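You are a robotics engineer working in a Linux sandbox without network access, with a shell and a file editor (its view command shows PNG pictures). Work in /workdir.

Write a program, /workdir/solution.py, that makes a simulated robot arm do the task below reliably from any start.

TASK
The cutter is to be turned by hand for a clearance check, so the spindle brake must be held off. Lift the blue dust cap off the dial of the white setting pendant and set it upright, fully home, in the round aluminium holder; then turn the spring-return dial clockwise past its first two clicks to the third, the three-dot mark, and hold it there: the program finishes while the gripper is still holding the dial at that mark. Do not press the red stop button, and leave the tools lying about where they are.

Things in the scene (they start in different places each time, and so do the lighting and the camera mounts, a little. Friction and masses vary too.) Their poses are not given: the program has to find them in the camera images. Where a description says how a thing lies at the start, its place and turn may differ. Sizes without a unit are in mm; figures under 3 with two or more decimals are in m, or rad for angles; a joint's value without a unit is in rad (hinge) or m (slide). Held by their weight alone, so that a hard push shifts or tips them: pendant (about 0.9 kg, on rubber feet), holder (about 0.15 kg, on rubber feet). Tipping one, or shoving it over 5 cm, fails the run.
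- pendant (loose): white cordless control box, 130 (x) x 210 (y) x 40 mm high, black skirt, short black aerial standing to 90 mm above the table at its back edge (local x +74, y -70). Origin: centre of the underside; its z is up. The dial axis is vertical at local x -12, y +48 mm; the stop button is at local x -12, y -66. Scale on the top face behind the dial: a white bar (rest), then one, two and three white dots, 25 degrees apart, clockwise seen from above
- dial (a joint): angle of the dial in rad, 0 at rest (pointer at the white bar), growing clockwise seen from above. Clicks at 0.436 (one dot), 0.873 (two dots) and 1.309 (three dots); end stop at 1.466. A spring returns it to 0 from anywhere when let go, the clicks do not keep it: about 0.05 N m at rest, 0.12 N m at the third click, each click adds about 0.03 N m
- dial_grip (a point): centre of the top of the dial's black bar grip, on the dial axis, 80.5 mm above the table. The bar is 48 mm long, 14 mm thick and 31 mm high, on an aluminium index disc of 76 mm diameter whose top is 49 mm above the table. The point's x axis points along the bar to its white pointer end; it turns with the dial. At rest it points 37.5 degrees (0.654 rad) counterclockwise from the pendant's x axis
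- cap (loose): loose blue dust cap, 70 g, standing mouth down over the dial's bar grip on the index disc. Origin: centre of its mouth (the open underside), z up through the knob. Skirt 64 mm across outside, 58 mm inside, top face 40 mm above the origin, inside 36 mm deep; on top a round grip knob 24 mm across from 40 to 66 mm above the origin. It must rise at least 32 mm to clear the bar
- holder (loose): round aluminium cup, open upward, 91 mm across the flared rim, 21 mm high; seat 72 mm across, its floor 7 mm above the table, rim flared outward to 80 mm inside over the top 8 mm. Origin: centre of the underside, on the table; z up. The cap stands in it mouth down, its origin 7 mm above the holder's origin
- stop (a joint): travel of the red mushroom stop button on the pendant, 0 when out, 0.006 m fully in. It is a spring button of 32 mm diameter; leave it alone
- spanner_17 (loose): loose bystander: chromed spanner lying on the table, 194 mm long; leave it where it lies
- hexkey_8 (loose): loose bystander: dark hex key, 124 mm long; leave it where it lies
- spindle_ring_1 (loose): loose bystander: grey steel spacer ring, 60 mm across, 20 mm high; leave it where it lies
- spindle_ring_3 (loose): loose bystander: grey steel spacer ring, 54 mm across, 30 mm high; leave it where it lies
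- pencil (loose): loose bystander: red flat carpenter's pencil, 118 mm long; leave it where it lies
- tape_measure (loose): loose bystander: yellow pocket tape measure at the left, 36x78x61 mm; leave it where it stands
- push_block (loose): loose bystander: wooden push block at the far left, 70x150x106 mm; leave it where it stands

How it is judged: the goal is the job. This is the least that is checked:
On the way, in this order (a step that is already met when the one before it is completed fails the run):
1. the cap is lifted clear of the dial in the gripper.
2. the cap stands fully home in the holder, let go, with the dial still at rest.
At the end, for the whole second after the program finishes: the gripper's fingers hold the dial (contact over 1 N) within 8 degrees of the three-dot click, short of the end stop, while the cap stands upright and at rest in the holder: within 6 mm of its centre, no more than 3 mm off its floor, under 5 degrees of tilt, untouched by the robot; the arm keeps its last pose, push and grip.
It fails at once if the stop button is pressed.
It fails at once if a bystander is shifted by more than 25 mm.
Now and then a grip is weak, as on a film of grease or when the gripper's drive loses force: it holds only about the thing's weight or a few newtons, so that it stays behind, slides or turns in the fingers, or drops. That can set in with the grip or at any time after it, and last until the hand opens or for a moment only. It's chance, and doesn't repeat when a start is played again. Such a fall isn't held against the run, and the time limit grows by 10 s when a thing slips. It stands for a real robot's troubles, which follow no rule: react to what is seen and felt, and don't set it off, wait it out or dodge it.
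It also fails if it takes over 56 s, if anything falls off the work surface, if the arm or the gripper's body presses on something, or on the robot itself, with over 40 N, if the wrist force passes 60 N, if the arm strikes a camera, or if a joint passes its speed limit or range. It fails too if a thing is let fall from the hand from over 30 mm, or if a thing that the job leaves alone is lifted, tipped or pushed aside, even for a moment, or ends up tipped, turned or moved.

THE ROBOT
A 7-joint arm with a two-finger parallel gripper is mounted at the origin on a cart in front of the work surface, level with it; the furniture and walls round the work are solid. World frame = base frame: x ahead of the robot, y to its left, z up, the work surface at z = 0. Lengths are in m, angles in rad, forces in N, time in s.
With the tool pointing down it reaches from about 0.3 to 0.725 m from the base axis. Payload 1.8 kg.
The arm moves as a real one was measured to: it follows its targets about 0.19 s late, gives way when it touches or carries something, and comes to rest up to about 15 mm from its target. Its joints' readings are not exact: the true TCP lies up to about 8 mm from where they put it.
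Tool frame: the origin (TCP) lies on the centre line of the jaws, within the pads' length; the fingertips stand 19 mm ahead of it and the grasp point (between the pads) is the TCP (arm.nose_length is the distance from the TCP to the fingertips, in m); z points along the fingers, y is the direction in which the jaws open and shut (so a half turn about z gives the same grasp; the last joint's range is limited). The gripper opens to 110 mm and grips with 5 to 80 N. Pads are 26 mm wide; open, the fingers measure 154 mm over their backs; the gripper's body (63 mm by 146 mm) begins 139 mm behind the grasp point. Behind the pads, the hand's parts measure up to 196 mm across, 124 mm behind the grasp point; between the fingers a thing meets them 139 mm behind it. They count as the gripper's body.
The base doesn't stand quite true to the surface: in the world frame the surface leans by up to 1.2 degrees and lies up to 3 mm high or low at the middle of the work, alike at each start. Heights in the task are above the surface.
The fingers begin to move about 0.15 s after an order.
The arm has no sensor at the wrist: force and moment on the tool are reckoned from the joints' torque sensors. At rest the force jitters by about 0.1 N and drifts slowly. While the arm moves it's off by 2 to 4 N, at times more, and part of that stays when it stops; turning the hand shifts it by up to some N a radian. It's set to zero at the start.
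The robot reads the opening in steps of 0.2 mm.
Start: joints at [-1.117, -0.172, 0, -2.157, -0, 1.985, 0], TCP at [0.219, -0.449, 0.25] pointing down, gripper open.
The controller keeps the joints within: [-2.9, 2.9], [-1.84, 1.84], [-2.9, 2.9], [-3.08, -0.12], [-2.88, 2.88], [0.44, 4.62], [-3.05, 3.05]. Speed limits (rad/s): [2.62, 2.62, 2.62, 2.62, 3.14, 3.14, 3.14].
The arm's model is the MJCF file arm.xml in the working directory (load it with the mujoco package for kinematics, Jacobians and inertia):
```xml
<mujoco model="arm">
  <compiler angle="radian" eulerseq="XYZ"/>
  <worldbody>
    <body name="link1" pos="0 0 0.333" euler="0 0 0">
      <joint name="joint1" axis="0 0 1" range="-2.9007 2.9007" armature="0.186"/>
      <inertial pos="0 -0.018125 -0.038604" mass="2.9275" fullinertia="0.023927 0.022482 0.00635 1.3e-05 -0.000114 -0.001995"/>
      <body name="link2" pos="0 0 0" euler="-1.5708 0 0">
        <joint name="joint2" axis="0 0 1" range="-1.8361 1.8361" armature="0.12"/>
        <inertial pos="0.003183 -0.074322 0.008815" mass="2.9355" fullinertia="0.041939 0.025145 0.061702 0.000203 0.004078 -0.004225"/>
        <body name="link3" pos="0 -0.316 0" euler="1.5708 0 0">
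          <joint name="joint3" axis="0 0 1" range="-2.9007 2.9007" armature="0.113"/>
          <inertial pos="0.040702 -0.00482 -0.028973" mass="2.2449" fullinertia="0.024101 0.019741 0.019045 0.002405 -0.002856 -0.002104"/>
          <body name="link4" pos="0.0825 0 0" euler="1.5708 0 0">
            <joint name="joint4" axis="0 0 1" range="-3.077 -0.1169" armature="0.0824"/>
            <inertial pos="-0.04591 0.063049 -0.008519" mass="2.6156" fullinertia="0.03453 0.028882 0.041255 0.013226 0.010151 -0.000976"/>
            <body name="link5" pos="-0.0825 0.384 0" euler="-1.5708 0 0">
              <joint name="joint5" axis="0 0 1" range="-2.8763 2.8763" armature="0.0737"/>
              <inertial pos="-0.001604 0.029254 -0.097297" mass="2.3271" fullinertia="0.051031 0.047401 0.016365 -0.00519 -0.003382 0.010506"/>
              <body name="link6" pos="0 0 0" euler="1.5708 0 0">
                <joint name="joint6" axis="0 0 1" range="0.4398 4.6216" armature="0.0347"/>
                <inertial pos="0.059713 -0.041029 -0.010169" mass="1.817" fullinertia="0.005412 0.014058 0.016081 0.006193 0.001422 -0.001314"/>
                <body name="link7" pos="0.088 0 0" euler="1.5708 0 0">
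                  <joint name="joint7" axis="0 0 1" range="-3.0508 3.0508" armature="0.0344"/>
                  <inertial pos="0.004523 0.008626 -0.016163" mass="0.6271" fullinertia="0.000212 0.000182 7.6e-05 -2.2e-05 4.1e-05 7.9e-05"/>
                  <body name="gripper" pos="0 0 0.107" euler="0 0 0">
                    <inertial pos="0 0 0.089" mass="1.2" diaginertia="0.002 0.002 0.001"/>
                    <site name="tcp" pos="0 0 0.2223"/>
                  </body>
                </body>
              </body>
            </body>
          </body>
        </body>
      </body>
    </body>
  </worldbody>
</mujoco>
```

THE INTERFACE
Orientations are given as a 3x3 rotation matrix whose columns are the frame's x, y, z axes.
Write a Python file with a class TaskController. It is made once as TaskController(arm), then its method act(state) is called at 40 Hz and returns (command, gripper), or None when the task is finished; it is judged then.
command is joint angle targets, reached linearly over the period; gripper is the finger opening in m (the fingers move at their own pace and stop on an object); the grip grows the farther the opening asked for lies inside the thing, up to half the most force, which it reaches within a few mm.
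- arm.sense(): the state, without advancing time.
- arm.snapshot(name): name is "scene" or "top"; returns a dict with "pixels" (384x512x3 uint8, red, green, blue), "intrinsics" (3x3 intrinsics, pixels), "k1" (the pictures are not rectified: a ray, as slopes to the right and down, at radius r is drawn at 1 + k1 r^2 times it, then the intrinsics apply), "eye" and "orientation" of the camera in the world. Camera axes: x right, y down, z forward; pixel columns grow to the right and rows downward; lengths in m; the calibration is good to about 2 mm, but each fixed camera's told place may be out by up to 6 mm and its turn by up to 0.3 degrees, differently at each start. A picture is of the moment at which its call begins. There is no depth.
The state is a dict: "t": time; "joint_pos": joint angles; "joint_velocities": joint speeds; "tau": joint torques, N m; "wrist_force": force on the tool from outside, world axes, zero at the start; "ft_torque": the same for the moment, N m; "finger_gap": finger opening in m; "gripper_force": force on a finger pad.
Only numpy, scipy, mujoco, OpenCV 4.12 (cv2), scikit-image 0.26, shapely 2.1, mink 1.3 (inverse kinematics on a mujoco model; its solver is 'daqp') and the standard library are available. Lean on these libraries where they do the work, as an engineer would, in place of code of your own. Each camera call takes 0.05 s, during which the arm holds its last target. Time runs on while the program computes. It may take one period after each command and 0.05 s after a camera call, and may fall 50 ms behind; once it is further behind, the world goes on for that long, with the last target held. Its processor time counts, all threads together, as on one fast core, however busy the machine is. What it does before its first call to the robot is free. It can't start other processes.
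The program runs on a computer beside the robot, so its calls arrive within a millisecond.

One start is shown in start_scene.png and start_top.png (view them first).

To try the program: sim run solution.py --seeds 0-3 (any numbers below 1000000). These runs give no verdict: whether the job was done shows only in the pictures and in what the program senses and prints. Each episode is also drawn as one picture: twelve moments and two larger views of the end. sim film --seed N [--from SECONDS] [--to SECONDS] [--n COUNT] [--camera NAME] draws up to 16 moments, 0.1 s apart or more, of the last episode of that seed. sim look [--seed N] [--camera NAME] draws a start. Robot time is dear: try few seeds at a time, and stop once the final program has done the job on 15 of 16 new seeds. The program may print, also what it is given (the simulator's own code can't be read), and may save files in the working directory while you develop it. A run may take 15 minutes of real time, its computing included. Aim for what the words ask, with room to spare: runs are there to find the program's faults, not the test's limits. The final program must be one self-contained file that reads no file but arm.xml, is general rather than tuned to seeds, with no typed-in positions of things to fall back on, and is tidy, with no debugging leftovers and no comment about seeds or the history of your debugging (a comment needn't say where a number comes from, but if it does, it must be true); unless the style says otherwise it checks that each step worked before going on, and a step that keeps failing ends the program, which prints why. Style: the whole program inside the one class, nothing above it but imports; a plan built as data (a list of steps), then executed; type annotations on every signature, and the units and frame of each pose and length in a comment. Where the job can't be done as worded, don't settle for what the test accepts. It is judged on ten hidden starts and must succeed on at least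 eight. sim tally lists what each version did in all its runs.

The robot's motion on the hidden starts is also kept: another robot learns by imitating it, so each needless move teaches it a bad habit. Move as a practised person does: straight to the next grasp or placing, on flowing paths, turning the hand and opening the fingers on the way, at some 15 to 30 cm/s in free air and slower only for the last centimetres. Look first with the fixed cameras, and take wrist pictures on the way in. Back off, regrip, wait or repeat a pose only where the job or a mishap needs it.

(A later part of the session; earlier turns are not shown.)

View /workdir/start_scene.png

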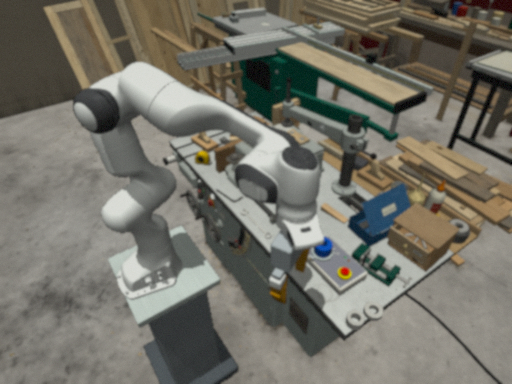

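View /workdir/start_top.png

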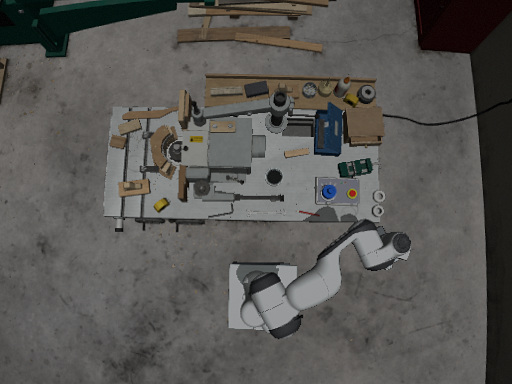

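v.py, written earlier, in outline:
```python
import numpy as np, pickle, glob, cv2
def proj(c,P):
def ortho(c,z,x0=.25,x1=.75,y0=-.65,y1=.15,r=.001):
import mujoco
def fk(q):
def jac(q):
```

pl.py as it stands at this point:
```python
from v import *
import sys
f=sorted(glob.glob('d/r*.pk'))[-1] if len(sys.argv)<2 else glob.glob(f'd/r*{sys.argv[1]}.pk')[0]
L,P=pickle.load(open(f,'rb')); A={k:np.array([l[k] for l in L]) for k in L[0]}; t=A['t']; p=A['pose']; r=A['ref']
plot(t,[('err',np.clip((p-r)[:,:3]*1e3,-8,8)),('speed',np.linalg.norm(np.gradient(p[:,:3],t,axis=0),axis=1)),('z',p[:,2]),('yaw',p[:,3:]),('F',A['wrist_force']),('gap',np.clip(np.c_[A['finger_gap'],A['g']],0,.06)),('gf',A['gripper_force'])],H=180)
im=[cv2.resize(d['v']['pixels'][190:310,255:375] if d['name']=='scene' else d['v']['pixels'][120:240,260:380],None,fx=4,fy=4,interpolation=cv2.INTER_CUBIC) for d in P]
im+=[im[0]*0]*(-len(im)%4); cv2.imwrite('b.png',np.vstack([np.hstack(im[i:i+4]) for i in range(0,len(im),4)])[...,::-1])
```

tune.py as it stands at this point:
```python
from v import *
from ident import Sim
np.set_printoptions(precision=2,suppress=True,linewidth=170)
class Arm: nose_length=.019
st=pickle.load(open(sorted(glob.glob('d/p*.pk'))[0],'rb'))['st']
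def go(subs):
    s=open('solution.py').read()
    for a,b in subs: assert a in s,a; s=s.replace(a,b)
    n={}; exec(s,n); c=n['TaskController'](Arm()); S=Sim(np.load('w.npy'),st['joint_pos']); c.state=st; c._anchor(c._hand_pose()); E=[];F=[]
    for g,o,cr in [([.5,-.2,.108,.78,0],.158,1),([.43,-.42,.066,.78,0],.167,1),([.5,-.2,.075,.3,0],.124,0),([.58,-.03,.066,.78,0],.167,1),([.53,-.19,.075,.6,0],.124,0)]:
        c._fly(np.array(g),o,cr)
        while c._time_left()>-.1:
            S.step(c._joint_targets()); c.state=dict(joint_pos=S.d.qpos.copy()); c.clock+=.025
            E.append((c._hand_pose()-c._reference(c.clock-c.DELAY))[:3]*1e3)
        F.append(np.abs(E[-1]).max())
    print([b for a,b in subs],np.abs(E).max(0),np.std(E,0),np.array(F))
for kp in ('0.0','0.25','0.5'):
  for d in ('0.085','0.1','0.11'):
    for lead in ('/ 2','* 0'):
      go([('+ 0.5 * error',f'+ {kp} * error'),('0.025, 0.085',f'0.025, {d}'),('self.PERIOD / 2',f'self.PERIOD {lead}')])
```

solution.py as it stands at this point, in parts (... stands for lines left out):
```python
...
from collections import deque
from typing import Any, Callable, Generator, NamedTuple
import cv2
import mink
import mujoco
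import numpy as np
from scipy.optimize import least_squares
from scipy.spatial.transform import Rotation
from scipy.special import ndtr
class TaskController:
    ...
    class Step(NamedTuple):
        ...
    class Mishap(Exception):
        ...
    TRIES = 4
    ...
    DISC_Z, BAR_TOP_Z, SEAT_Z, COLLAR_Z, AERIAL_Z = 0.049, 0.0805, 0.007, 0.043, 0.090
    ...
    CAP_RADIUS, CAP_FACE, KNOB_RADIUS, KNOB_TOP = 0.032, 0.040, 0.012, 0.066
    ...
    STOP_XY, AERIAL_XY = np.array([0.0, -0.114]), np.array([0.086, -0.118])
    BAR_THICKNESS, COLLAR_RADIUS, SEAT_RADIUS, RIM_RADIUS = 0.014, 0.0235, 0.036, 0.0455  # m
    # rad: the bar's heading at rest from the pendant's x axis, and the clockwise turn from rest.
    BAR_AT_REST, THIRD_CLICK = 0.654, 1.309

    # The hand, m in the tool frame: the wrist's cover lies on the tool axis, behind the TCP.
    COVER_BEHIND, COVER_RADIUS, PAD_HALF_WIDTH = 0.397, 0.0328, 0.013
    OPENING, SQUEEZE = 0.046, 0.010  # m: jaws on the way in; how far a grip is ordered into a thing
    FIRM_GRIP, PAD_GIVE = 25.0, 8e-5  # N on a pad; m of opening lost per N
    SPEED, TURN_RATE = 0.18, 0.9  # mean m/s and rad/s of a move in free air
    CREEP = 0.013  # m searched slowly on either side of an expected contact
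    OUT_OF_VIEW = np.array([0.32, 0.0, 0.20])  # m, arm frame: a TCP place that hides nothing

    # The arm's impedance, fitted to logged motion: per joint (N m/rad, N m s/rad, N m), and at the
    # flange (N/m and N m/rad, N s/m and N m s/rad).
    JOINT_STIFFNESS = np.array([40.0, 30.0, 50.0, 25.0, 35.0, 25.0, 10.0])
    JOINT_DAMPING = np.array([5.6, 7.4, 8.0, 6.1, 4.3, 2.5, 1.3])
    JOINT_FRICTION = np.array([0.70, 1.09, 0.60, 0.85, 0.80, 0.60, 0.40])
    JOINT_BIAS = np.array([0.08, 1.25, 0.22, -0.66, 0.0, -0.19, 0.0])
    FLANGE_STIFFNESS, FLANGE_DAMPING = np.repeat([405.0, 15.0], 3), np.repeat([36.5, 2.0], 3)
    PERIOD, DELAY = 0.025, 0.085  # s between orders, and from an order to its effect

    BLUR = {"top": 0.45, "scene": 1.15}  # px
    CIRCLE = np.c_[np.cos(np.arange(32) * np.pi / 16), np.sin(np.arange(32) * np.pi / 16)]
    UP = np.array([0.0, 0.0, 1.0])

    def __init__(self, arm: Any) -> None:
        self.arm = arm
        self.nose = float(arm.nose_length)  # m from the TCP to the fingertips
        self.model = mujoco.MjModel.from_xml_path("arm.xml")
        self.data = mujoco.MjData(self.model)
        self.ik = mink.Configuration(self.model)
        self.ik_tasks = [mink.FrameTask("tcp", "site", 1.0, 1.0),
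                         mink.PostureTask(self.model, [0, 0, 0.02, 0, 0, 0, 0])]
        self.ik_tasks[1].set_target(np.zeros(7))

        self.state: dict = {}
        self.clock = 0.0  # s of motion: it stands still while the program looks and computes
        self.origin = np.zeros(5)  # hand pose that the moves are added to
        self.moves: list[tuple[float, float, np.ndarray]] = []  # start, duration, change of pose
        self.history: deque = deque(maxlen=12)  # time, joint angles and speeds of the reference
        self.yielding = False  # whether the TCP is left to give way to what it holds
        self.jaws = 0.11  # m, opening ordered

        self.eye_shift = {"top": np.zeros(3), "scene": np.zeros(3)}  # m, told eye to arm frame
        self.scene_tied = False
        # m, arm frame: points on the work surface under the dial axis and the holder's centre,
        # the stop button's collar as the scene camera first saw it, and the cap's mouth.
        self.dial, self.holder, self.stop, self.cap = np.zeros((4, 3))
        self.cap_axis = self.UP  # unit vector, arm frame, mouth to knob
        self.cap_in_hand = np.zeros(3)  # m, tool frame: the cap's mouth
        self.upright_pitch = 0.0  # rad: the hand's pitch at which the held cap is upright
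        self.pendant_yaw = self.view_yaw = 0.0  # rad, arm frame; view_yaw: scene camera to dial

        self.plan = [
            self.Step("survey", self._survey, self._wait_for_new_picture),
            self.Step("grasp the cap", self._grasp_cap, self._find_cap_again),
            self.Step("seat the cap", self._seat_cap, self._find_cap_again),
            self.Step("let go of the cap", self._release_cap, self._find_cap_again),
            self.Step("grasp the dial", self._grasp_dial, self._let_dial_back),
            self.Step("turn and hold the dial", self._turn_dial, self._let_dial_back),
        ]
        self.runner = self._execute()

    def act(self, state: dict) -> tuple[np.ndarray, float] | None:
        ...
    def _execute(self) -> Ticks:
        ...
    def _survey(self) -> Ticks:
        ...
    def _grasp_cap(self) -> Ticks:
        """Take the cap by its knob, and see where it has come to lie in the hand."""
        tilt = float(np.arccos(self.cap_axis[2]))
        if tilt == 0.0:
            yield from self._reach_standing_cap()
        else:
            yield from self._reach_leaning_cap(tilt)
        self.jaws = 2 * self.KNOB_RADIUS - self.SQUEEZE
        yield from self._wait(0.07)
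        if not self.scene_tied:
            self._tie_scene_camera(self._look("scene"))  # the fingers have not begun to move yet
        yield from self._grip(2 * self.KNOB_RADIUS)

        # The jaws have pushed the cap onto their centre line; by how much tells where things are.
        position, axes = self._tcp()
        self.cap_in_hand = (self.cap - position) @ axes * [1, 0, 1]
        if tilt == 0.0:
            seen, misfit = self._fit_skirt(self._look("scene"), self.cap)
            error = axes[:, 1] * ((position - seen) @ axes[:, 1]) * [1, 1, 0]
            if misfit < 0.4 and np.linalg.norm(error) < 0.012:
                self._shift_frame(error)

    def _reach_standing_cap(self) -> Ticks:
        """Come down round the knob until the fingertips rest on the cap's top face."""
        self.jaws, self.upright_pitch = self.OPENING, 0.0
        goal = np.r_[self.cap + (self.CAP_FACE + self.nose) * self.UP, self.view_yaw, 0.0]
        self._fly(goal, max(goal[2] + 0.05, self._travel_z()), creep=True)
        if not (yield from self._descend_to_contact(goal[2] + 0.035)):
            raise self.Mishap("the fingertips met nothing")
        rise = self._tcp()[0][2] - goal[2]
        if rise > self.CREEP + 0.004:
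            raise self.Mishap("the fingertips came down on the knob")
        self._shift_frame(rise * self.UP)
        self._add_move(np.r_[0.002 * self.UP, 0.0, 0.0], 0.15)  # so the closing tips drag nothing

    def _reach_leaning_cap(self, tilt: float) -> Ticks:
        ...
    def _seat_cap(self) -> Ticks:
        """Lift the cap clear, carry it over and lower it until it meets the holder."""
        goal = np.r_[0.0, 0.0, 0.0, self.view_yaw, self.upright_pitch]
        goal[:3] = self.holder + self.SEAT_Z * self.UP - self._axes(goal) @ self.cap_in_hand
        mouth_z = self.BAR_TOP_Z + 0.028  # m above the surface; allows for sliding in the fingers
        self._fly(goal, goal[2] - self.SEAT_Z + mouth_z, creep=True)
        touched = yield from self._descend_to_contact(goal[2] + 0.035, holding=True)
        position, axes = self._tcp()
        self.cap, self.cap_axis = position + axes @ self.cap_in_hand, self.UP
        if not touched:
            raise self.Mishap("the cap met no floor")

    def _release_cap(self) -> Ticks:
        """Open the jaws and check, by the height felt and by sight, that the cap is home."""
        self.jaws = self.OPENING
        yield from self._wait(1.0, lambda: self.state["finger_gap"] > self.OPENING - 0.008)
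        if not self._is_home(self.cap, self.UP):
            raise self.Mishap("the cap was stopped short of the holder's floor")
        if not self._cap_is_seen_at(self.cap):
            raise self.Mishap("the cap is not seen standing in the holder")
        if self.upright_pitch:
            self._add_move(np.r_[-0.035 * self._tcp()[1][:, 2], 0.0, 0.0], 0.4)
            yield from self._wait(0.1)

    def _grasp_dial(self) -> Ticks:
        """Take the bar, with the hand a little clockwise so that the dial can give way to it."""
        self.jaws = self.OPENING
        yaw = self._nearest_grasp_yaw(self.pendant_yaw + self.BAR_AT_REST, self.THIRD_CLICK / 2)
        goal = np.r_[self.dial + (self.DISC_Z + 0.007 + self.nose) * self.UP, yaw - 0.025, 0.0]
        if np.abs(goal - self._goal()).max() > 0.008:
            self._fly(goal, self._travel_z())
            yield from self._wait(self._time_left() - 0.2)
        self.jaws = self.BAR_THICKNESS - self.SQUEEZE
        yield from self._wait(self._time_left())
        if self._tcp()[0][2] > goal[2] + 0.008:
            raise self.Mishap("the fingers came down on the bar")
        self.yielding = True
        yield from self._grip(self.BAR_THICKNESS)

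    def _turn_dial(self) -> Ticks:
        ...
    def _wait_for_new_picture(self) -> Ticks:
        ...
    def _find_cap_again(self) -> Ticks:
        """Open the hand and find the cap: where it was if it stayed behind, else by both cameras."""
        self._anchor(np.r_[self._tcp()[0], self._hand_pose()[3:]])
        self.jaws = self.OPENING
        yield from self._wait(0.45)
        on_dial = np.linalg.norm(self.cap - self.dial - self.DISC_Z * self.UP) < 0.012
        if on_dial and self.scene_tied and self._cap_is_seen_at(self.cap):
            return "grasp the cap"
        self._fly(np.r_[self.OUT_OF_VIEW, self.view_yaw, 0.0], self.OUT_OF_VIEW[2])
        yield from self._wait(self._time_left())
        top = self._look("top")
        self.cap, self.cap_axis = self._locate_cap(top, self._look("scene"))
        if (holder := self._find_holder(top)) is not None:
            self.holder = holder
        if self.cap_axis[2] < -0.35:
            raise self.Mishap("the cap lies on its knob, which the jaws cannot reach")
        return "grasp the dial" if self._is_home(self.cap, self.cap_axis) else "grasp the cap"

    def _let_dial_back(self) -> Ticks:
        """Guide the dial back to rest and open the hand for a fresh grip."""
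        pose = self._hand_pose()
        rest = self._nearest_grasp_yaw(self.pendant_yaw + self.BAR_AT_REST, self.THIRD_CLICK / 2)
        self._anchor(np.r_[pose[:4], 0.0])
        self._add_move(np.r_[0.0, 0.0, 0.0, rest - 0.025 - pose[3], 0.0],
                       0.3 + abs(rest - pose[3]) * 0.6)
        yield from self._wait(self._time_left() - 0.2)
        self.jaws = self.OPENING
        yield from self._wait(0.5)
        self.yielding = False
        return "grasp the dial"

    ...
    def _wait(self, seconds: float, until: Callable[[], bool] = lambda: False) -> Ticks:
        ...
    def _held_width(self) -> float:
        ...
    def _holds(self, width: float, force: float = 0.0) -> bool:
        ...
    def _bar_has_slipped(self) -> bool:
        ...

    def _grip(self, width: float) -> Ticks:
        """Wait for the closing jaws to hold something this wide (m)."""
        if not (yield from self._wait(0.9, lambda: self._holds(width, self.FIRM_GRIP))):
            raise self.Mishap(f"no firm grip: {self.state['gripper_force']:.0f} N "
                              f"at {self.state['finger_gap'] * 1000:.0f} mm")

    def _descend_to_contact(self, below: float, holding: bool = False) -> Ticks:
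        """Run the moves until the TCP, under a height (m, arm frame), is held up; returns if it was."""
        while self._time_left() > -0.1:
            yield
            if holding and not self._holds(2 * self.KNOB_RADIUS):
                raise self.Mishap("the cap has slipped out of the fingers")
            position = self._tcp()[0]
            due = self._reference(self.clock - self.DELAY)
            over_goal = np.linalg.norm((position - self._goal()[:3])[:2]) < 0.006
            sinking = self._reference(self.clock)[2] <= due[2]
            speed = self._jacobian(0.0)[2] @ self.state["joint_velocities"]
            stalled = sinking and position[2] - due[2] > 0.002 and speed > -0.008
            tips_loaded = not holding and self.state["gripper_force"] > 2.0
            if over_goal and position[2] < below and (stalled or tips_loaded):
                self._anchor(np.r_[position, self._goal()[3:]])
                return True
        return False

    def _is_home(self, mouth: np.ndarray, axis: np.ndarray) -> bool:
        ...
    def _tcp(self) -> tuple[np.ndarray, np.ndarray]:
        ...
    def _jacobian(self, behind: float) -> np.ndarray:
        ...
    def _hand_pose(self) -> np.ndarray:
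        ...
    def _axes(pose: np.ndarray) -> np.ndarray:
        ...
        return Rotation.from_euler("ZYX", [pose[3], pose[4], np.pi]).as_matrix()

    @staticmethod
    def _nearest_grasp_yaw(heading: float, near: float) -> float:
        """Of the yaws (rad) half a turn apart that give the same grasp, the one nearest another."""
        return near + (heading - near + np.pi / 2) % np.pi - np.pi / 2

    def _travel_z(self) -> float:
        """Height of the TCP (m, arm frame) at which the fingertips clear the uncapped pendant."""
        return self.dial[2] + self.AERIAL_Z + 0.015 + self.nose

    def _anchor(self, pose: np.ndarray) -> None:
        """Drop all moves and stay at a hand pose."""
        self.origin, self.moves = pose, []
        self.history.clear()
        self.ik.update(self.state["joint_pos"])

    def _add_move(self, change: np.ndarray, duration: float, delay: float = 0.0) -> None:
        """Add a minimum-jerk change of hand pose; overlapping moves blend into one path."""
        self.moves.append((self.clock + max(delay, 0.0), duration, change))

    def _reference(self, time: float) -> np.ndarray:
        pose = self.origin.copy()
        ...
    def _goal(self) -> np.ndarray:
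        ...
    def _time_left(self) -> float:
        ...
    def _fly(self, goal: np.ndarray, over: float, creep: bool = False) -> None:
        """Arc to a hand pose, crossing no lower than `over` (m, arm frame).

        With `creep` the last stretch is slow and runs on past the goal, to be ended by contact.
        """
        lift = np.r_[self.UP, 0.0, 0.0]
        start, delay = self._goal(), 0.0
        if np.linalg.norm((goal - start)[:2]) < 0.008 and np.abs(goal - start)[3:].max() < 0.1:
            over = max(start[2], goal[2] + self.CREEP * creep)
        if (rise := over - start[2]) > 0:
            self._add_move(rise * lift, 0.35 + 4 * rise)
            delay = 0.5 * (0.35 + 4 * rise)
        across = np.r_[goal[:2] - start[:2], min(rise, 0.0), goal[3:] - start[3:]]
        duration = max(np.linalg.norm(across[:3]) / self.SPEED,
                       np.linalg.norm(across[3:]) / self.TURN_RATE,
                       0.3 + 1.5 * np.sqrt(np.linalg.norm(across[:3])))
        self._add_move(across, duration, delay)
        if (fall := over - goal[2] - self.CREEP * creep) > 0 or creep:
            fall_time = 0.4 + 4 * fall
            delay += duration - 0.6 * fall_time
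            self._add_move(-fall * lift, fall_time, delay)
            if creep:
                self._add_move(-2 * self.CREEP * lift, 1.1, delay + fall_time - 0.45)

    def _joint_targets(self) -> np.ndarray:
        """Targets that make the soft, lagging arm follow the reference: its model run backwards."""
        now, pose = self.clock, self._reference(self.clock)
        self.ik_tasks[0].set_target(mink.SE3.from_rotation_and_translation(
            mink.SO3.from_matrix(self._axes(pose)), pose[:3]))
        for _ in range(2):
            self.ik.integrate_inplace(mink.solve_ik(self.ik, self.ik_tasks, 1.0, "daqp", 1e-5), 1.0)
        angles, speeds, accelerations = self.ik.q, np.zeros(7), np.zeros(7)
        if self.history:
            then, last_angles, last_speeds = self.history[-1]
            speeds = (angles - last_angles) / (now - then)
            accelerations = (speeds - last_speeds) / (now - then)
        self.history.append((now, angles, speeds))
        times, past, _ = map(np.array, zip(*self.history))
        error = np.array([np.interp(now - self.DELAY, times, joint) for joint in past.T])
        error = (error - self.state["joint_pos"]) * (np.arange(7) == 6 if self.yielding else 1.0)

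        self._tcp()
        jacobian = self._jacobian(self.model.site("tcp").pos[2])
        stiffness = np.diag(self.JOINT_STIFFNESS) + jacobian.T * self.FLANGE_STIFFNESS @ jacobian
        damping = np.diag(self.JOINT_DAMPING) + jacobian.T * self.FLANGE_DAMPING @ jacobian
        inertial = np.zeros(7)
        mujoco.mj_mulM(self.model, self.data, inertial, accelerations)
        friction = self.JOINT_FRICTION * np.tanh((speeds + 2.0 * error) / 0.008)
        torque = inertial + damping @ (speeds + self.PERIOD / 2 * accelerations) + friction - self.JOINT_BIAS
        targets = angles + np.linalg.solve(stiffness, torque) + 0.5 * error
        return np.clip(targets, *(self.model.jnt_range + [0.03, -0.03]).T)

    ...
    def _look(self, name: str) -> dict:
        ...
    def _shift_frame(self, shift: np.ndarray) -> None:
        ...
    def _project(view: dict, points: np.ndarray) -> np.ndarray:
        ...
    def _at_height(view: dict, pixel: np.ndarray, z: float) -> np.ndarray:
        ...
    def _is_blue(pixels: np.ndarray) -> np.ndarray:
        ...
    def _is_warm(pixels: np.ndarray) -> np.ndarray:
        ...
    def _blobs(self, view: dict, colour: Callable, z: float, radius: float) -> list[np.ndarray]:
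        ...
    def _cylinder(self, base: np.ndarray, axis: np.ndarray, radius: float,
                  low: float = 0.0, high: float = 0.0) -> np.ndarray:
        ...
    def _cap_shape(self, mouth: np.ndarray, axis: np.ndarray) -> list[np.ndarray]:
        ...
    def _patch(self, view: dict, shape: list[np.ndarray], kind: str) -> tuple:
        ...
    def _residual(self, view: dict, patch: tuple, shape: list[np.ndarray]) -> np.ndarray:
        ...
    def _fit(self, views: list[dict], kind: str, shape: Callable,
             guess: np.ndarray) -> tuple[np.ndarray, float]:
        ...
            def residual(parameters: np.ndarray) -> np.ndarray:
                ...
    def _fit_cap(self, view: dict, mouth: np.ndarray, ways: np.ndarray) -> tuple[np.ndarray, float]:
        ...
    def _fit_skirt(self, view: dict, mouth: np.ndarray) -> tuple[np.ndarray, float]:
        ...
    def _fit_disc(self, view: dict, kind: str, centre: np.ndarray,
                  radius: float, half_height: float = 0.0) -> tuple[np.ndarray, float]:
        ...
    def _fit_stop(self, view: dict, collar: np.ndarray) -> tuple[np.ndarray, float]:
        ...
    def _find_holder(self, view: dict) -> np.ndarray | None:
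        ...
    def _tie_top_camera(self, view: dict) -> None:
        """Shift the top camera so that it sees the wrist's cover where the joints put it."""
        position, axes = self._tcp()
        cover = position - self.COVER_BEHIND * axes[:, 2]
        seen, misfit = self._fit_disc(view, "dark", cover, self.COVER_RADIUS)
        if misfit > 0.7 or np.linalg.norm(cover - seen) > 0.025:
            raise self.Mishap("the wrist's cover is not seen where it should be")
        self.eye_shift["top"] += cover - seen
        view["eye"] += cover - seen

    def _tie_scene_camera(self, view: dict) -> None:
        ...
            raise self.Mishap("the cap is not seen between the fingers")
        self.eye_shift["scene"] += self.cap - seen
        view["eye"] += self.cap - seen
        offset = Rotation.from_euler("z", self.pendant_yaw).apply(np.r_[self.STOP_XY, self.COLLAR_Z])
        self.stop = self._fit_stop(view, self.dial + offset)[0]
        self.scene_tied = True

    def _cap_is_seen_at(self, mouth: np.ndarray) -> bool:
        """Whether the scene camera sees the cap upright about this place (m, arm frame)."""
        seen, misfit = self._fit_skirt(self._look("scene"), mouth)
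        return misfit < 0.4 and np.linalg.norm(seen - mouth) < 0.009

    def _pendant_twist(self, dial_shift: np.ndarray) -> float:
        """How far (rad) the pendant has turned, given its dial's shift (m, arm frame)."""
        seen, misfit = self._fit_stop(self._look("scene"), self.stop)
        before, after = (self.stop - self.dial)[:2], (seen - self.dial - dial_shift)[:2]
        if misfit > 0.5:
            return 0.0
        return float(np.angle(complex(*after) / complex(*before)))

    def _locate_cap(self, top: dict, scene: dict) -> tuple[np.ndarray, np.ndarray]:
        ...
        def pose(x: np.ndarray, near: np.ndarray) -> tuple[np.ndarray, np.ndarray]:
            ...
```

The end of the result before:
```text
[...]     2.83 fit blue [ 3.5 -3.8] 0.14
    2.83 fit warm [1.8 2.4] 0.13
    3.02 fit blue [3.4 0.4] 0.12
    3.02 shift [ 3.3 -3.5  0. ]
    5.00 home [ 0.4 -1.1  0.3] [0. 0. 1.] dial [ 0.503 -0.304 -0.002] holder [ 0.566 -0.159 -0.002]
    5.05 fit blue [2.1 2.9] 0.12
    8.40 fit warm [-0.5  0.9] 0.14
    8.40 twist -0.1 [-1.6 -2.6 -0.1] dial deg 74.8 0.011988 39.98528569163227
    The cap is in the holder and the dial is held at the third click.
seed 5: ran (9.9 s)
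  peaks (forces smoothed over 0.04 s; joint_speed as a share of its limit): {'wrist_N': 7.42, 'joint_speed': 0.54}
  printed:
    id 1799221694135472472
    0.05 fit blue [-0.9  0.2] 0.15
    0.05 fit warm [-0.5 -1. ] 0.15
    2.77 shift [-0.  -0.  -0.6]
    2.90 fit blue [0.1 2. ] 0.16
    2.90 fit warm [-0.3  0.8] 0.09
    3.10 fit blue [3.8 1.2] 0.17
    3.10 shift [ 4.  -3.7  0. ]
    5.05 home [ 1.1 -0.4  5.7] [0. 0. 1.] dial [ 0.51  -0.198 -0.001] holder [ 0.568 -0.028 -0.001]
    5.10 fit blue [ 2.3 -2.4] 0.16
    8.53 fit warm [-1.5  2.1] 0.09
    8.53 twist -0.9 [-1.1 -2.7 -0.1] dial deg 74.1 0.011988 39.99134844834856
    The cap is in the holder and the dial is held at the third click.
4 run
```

```bash
cd /workdir; export OMP_NUM_THREADS=1; cat > chk.py <<'E'
from v import *
from solution import TaskController as T
import sys
np.set_printoptions(precision=1,suppress=True,linewidth=190)
class Arm: nose_length=.019
ims=[]
for g in sorted(glob.glob('d/r*.pk'))[-int(sys.argv[1]):]:
    L,R=pickle.load(open(g,'rb')); c=T(Arm()); e=R[-1]
    mk=lambda r:dict(r['v'],pixels=r['v']['pixels'].astype(float),eye=r['v']['eye']-r['shift']+e['shift'])
    a,b=mk(R[0]),mk(e); h=e['holder']; d=e['dial']
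    m,f=c._fit_cap(b,h+[0,0,.007],np.eye(3)[:2])
    st=min(c._blobs(a,c._is_warm,.043,.0235),key=lambda p:abs(np.linalg.norm((p-d)[:2])-.114)); s0,_=c._fit_stop(a,st); s1,f2=c._fit_stop(b,s0)
    c.state=e['st']; p,ax=c._tcp(); cv=p-.397*ax[:,2]; sv,f3=c._fit_disc(b,'dark',cv,.0328)
    print(g[-9:-3],'holder',h[:2]*1e3,'cap-holder',(m-h)[:2]*1e3,round(f,2),'stop moved',(s1-s0)[:2]*1e3,round(f2,2),'tcp-dial',(p-d)*1e3,'cover',(sv-cv)[:2]*1e3,round(f3,2))
    row=[]
    for v,pt in ((a,h),(b,h),(dict(R[-3]['v']),h+[0,0,.02]),(dict(R[-2]['v']),h+[0,0,.02]),(dict(R[-3]['v']),d+[0,0,.06]),(dict(R[-2]['v']),d+[0,0,.06])):
        u=c._project(v,pt).round().astype(int); row.append(cv2.resize(v['pixels'][u[1]-20:u[1]+20,u[0]-20:u[0]+20].astype(np.uint8),None,fx=7,fy=7,interpolation=cv2.INTER_CUBIC))
    ims.append(np.hstack(row))
for i in range(0,len(ims),8): cv2.imwrite(f'c{i//8}.png',np.vstack(ims[i:i+8])[...,::-1])
E
python chk.py 6; python pl.py 472472
```

View /workdir/c0.png

View /workdir/a.png

```text
051931 holder [ 435.  -424.8] cap-holder [-1.8  0.7] 0.12 stop moved [-1.5  3. ] 0.15 tcp-dial [-0.2 -3.7 75.2] cover [ 3.7 -3.8] 0.38
565480 holder [611.4 -19.7] cap-holder [ 0.1 -2.3] 0.14 stop moved [-4.6 -0.1] 0.41 tcp-dial [-0.3 -2.3 74.9] cover [ 4.3 -5.7] 0.72
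472472 holder [567.7 -27.9] cap-holder [-0.6 -1.8] 0.15 stop moved [-1.1  2.3] 0.14 tcp-dial [-0.1 -2.3 75. ] cover [ 3.8 -5.3] 0.65
015871 holder [ 566.4 -158.6] cap-holder [ 0.2 -1.2] 0.26 stop moved [-1.7 -0.1] 0.27 tcp-dial [-0.6 -2.7 75.1] cover [ 2.8 -7.1] 0.85
668710 holder [ 479.  -437.2] cap-holder [-2.1  2. ] 0.12 stop moved [-0.3 -1. ] 0.14 tcp-dial [-0.3 -3.  74.8] cover [ 4.5 -3.9] 0.55
949880 holder [ 429.1 -438.1] cap-holder [-2.4  0.2] 0.13 stop moved [-1.5  4.3] 0.16 tcp-dial [ 0.2 -4.6 75.1] cover [ 5.1 -4.2] 0.52
```

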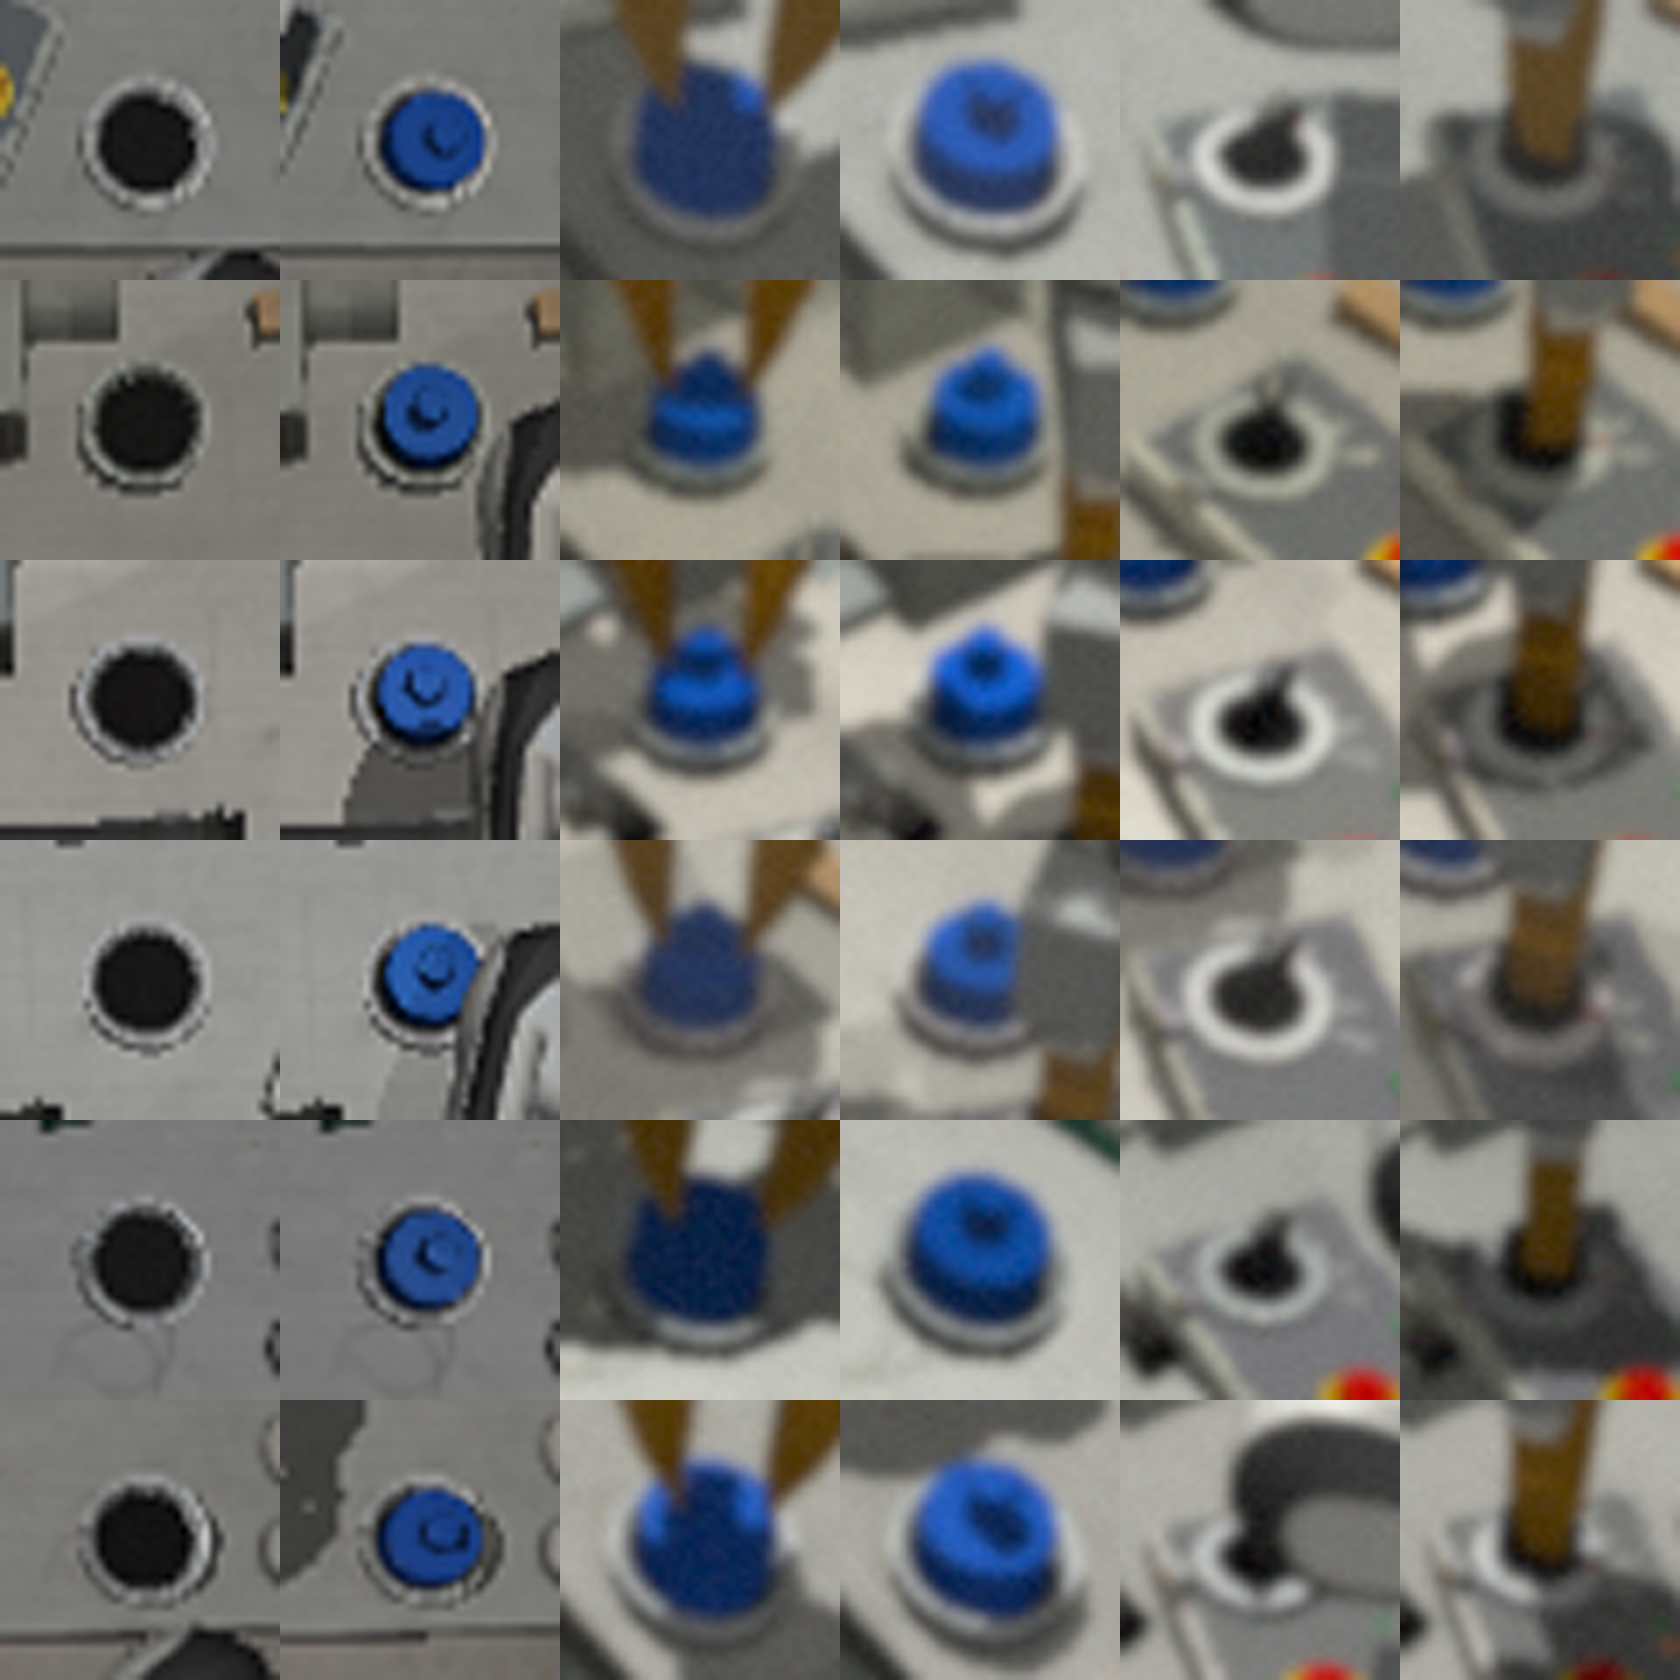

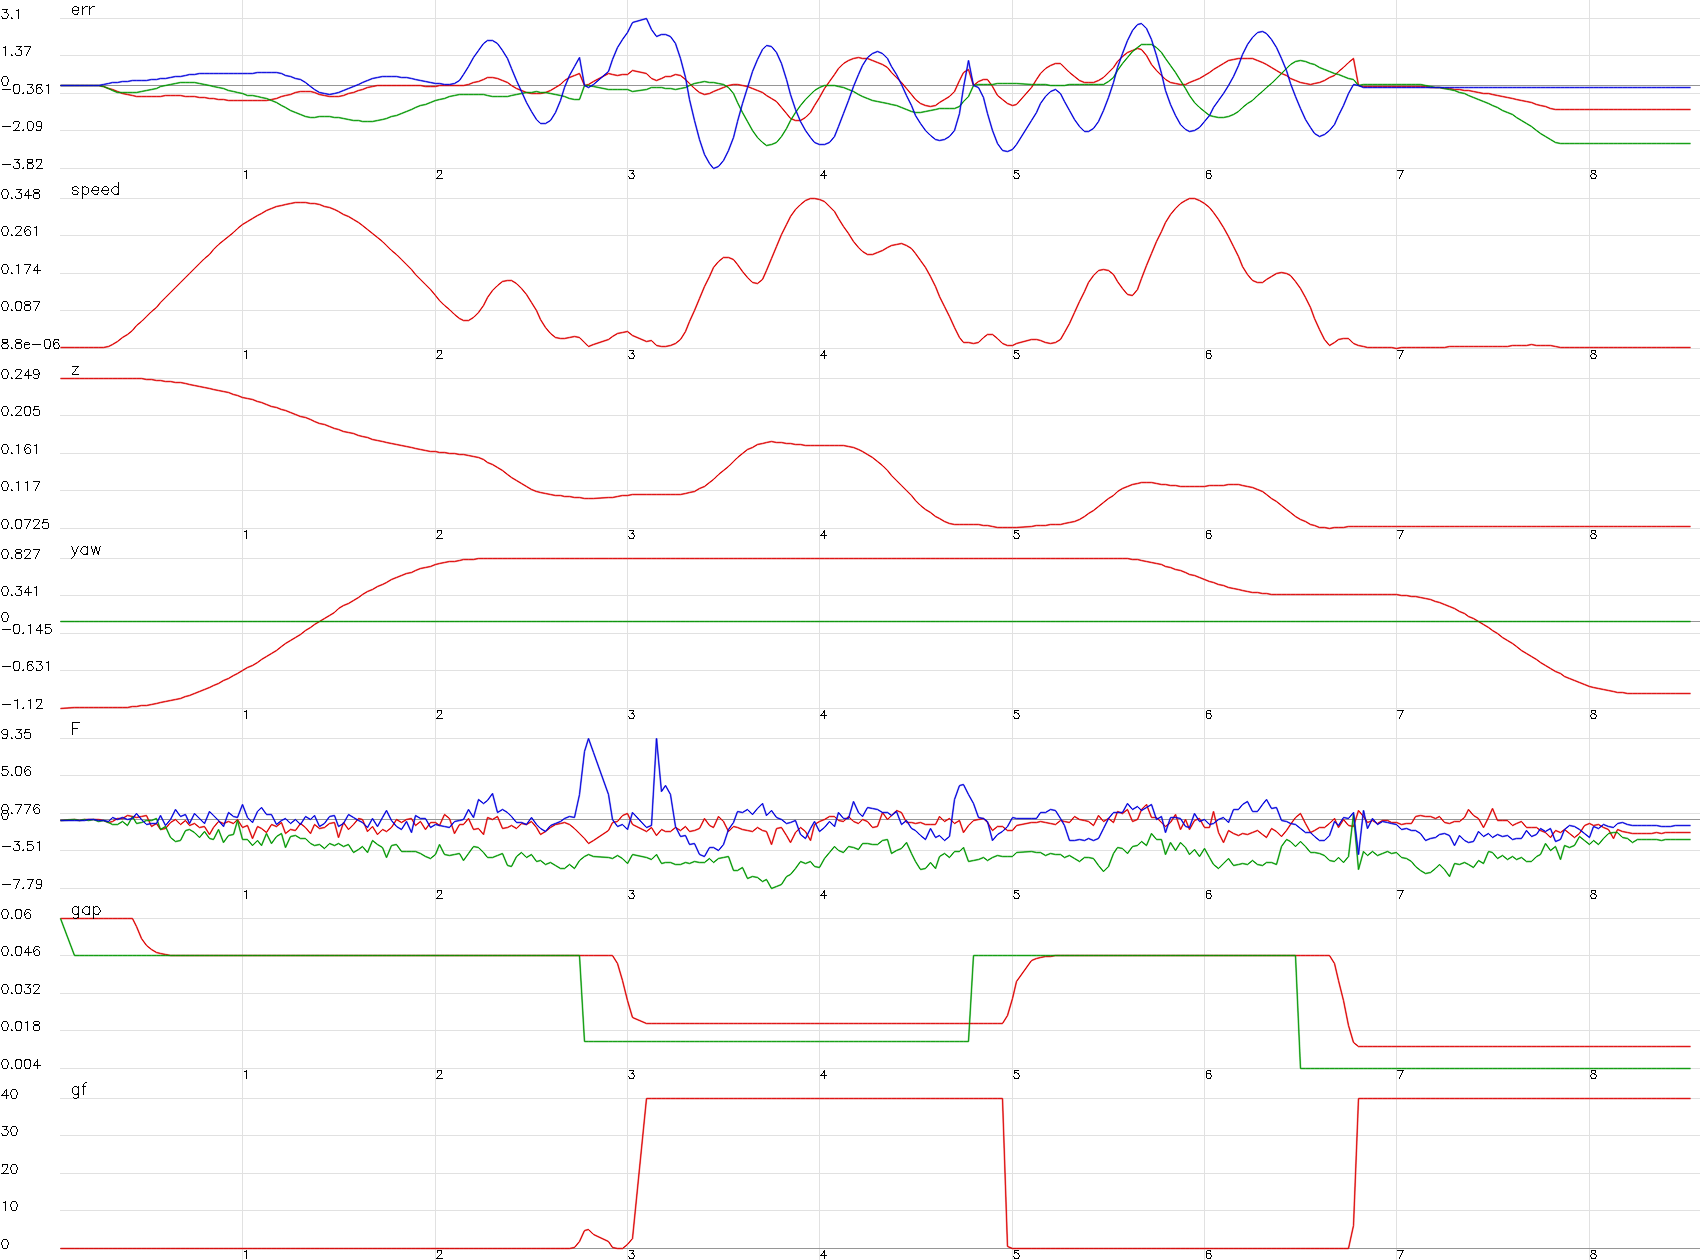

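```bash
cd /workdir; export OMP_NUM_THREADS=1; python - <<'E'
s=open('solution.py').read()
def rep(a,b):
    global s
    assert s.count(a)==1,a
    s=s.replace(a,b)
a=s.index("        now, pose = self.clock"); b=s.index("        self._tcp()\n        jacobian = self._jacobian(self.model")
s=s[:a]+'''        pose = self._reference(self.clock + self.PERIOD)
        self.ik_tasks[0].set_target(mink.SE3.from_rotation_and_translation(
            mink.SO3.from_matrix(self._axes(pose)), pose[:3]))
        for _ in range(2):
            self.ik.integrate_inplace(mink.solve_ik(self.ik, self.ik_tasks, 1.0, "daqp", 1e-5), 1.0)
        self.history.extend([self.ik.q] * (1 if self.history else self.history.maxlen))
        path = np.array(self.history)  # rows: from before the delay to one period ahead
        rates = np.gradient(path, self.PERIOD, axis=0)
        angles, speeds = path[-2], rates[-2]
        accelerations = np.diff(path[-3:], 2, axis=0)[0] / self.PERIOD ** 2
        error = path[1] - self.state["joint_pos"] + 0.1 * (rates[1] - self.state["joint_velocities"])
        if self.yielding:
            error[:6] = 0.0

'''+s[b:]
rep("damping @ (speeds + self.PERIOD / 2 * accelerations)","damping @ speeds")
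rep("0.025, 0.085","0.025, 0.1")
rep("deque(maxlen=12)  # time, joint angles and speeds of the reference","deque(maxlen=round(self.DELAY / self.PERIOD) + 3)  # reference's joints")
rep("delay += duration - 0.6 * fall_time","delay += 0.9 * duration - 0.5 * fall_time")
rep('''    OPENING, SQUEEZE''','''    # m, arm frame: the hand hangs a little out of plumb, so that the jaws are centred on a thing
    # when the joints put the TCP this far from it, as seen against the cover.
    PLUMB_ERROR = np.array([0.0015, -0.0068, 0.0])
    OPENING, SQUEEZE''')
rep('''        self.eye_shift["top"] += cover - seen
        view["eye"] += cover - seen''','''        shift = cover - seen + self.PLUMB_ERROR
        self.eye_shift["top"], view["eye"] = self.eye_shift["top"] + shift, view["eye"] + shift''')
rep('''        position, axes = self._tcp()
        self.cap_in_hand =''','''        position, axes = self._tcp()
        self._anchor(np.r_[position, self._goal()[3:]])
        self.cap_in_hand =''')
rep('''                self._shift_frame(error)
''','''                self._shift_frame(error)
        self.cap = position + axes @ self.cap_in_hand
''')
rep("0.0, 0.0], 0.15)  # so the","0.0, 0.0], 0.2)  # so the")
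rep("self._wait(0.9, lambda: self._holds","self._wait(0.6, lambda: self._holds")
rep("self._descend_to_contact(goal[2] + 0.035))","self._descend_to_contact(goal[2]))")
rep("self._descend_to_contact(goal[2] + 0.035, holding","self._descend_to_contact(goal[2], holding")
rep("def _descend_to_contact(self, below: float,","def _descend_to_contact(self, expected_z: float,")
rep("Run the moves until the TCP, under a height (m, arm frame), is held up; returns if it was.","Run the moves until the TCP is held up near a height (m, arm frame); returns if it was.")
rep('''            stalled = sinking and position[2] - due[2] > 0.002 and speed > -0.008
''','''            push = 0.002 if position[2] < expected_z + 0.003 else 0.006  # presses on through a flare
            stalled = position[2] - due[2] > push and speed > -0.008
''')
rep('''            sinking = self._reference(self.clock)[2] <= due[2]
''','')
rep("if over_goal and position[2] < below and","if over_goal and position[2] < expected_z + 0.035 and")
rep('''        self._anchor(np.r_[self._tcp()[0], self._hand_pose()[3:]])
        self.jaws = self.OPENING
        yield from self._wait(0.45)
        on_dial = np.linalg.norm(self.cap - self.dial - self.DISC_Z * self.UP) < 0.012
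        if on_dial and self.scene_tied and self._cap_is_seen_at(self.cap):
            return "grasp the cap"
''','''        self._brake()
        self.jaws = self.OPENING
        yield from self._wait(0.4)
        on_dial = np.linalg.norm(self.cap - self.dial - self.DISC_Z * self.UP) < 0.012
        if on_dial and self.scene_tied and (seen := self._sight_cap(self.cap, 0.007)) is not None:
            self.cap = seen
            return "grasp the cap"
''')
rep("if not self._cap_is_seen_at(self.cap):","if self._sight_cap(self.cap, 0.012) is None:")
a=s.index("    def _cap_is_seen_at"); b=s.index("    def _pendant_twist")
s=s[:a]+'''    def _sight_cap(self, mouth: np.ndarray, tolerance: float) -> np.ndarray | None:
        """Where the scene camera sees the cap stand, if near this place (m, arm frame)."""
        seen, misfit = self._fit_skirt(view := self._look("scene"), mouth)
        if misfit > 0.3 or np.linalg.norm(seen - mouth) > tolerance:
            return None
        return self._at_height(view, self._project(view, seen), mouth[2])

'''+s[b:]
rep('''    def _add_move(''','''    def _brake(self) -> None:
        """Replace all moves by the second half of one that fades out from the present speed."""
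        pose, duration = self._reference(self.clock), 0.5
        speed = (self._reference(self.clock + 1e-3) - pose) / 1e-3
        change = speed * duration / 1.875
        self.origin, self.moves = pose - change / 2, [(self.clock - duration / 2, duration, change)]

    def _add_move(''')
rep('''        pose = self._hand_pose()
        rest = self._nearest_grasp_yaw(self.pendant_yaw + self.BAR_AT_REST, self.THIRD_CLICK / 2)
        self._anchor(np.r_[pose[:4], 0.0])
        self._add_move(np.r_[0.0, 0.0, 0.0, rest - 0.025 - pose[3], 0.0],
                       0.3 + abs(rest - pose[3]) * 0.6)
''','''        self._brake()
        turn = self._dial_grasp()[3] - self._goal()[3]
        self._add_move(np.r_[0.0, 0.0, 0.0, turn, 0.0], 0.3 + abs(turn) * 0.7)
''')
rep('''        """Take the bar, with the hand a little clockwise so that the dial can give way to it."""
        self.jaws = self.OPENING
        yaw = self._nearest_grasp_yaw(self.pendant_yaw + self.BAR_AT_REST, self.THIRD_CLICK / 2)
        goal = np.r_[self.dial + (self.DISC_Z + 0.007 + self.nose) * self.UP, yaw - 0.025, 0.0]
''','''        """Come down round the dial's bar and take it."""
        self.jaws, goal = self.OPENING, self._dial_grasp()
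''')
rep('''    def _travel_z(''','''    def _dial_grasp(self) -> np.ndarray:
        """Hand pose on the bar, a little clockwise of rest so that the dial can give way to it."""
        yaw = self._nearest_grasp_yaw(self.pendant_yaw + self.BAR_AT_REST, self.THIRD_CLICK / 2)
        return np.r_[self.dial + (self.DISC_Z + 0.007 + self.nose) * self.UP, yaw - 0.025, 0.0]

    def _travel_z(''')
rep("8e-5","6.5e-5")
open('solution.py','w').write(s)
s=open('tune.py').read()
s=s.replace("joint_pos=S.d.qpos.copy()","joint_pos=S.d.qpos.copy(),joint_velocities=S.d.qvel+np.random.randn(7)*.0015")
s=s[:s.index('for kp in')]+'''for kp in ('0.0','0.3','0.6'):
  for d in ('0.0','0.1','0.2'):
    for l in ('1.0','2.0'):
      go([('+ 0.5 * error',f'+ {kp} * error'),('+ 0.1 * (rates',f'+ {d} * (rates'),('2.0 * error',f'{l} * error')])
'''
open('tune.py','w').write(s)
E
python tune.py
```

```text
['+ 0.0 * error', '+ 0.0 * (rates', '1.0 * error'] [2.85 3.56 2.06] [0.73 1.13 0.82] [0.22 0.4  0.38 0.49 0.52]
['+ 0.0 * error', '+ 0.0 * (rates', '2.0 * error'] [2.85 3.56 2.08] [0.73 1.13 0.83] [0.22 0.37 0.37 0.46 0.51]
['+ 0.0 * error', '+ 0.1 * (rates', '1.0 * error'] [2.85 3.56 2.06] [0.73 1.13 0.82] [0.22 0.4  0.39 0.49 0.52]
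['+ 0.0 * error', '+ 0.1 * (rates', '2.0 * error'] [2.84 3.56 2.08] [0.73 1.13 0.82] [0.22 0.38 0.38 0.46 0.51]
['+ 0.0 * error', '+ 0.2 * (rates', '1.0 * error'] [2.85 3.56 2.06] [0.73 1.13 0.82] [0.22 0.4  0.39 0.49 0.52]
['+ 0.0 * error', '+ 0.2 * (rates', '2.0 * error'] [2.83 3.55 2.07] [0.73 1.13 0.82] [0.21 0.38 0.38 0.46 0.51]
['+ 0.3 * error', '+ 0.0 * (rates', '1.0 * error'] [2.3  3.07 1.82] [0.61 0.92 0.7 ] [0.26 0.39 0.36 0.47 0.5 ]
['+ 0.3 * error', '+ 0.0 * (rates', '2.0 * error'] [2.29 3.07 1.83] [0.61 0.92 0.7 ] [0.27 0.37 0.36 0.45 0.49]
['+ 0.3 * error', '+ 0.1 * (rates', '1.0 * error'] [2.28 2.87 1.73] [0.58 0.88 0.67] [0.25 0.35 0.29 0.45 0.39]
['+ 0.3 * error', '+ 0.1 * (rates', '2.0 * error'] [2.27 2.87 1.74] [0.59 0.88 0.67] [0.26 0.31 0.28 0.42 0.4 ]
['+ 0.3 * error', '+ 0.2 * (rates', '1.0 * error'] [2.23 2.67 1.64] [0.56 0.85 0.65] [0.23 0.32 0.28 0.45 0.33]
['+ 0.3 * error', '+ 0.2 * (rates', '2.0 * error'] [2.25 2.67 1.66] [0.57 0.85 0.65] [0.24 0.31 0.29 0.4  0.32]
['+ 0.6 * error', '+ 0.0 * (rates', '1.0 * error'] [1.93 2.75 1.79] [0.52 0.77 0.63] [0.34 0.35 0.58 0.49 0.6 ]
['+ 0.6 * error', '+ 0.0 * (rates', '2.0 * error'] [1.93 2.75 1.8 ] [0.52 0.77 0.63] [0.35 0.34 0.56 0.47 0.59]
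['+ 0.6 * error', '+ 0.1 * (rates', '1.0 * error'] [1.9  2.38 1.53] [0.49 0.72 0.58] [0.24 0.3  0.29 0.4  0.26]
['+ 0.6 * error', '+ 0.1 * (rates', '2.0 * error'] [1.94 2.36 1.55] [0.49 0.72 0.58] [0.26 0.26 0.29 0.38 0.25]
['+ 0.6 * error', '+ 0.2 * (rates', '1.0 * error'] [1.95 2.11 1.44] [0.48 0.69 0.55] [0.42 0.26 0.05 0.61 0.33]
['+ 0.6 * error', '+ 0.2 * (rates', '2.0 * error'] [1.84 2.13 1.47] [0.48 0.71 0.54] [0.24 0.41 0.21 0.49 0.31]
```

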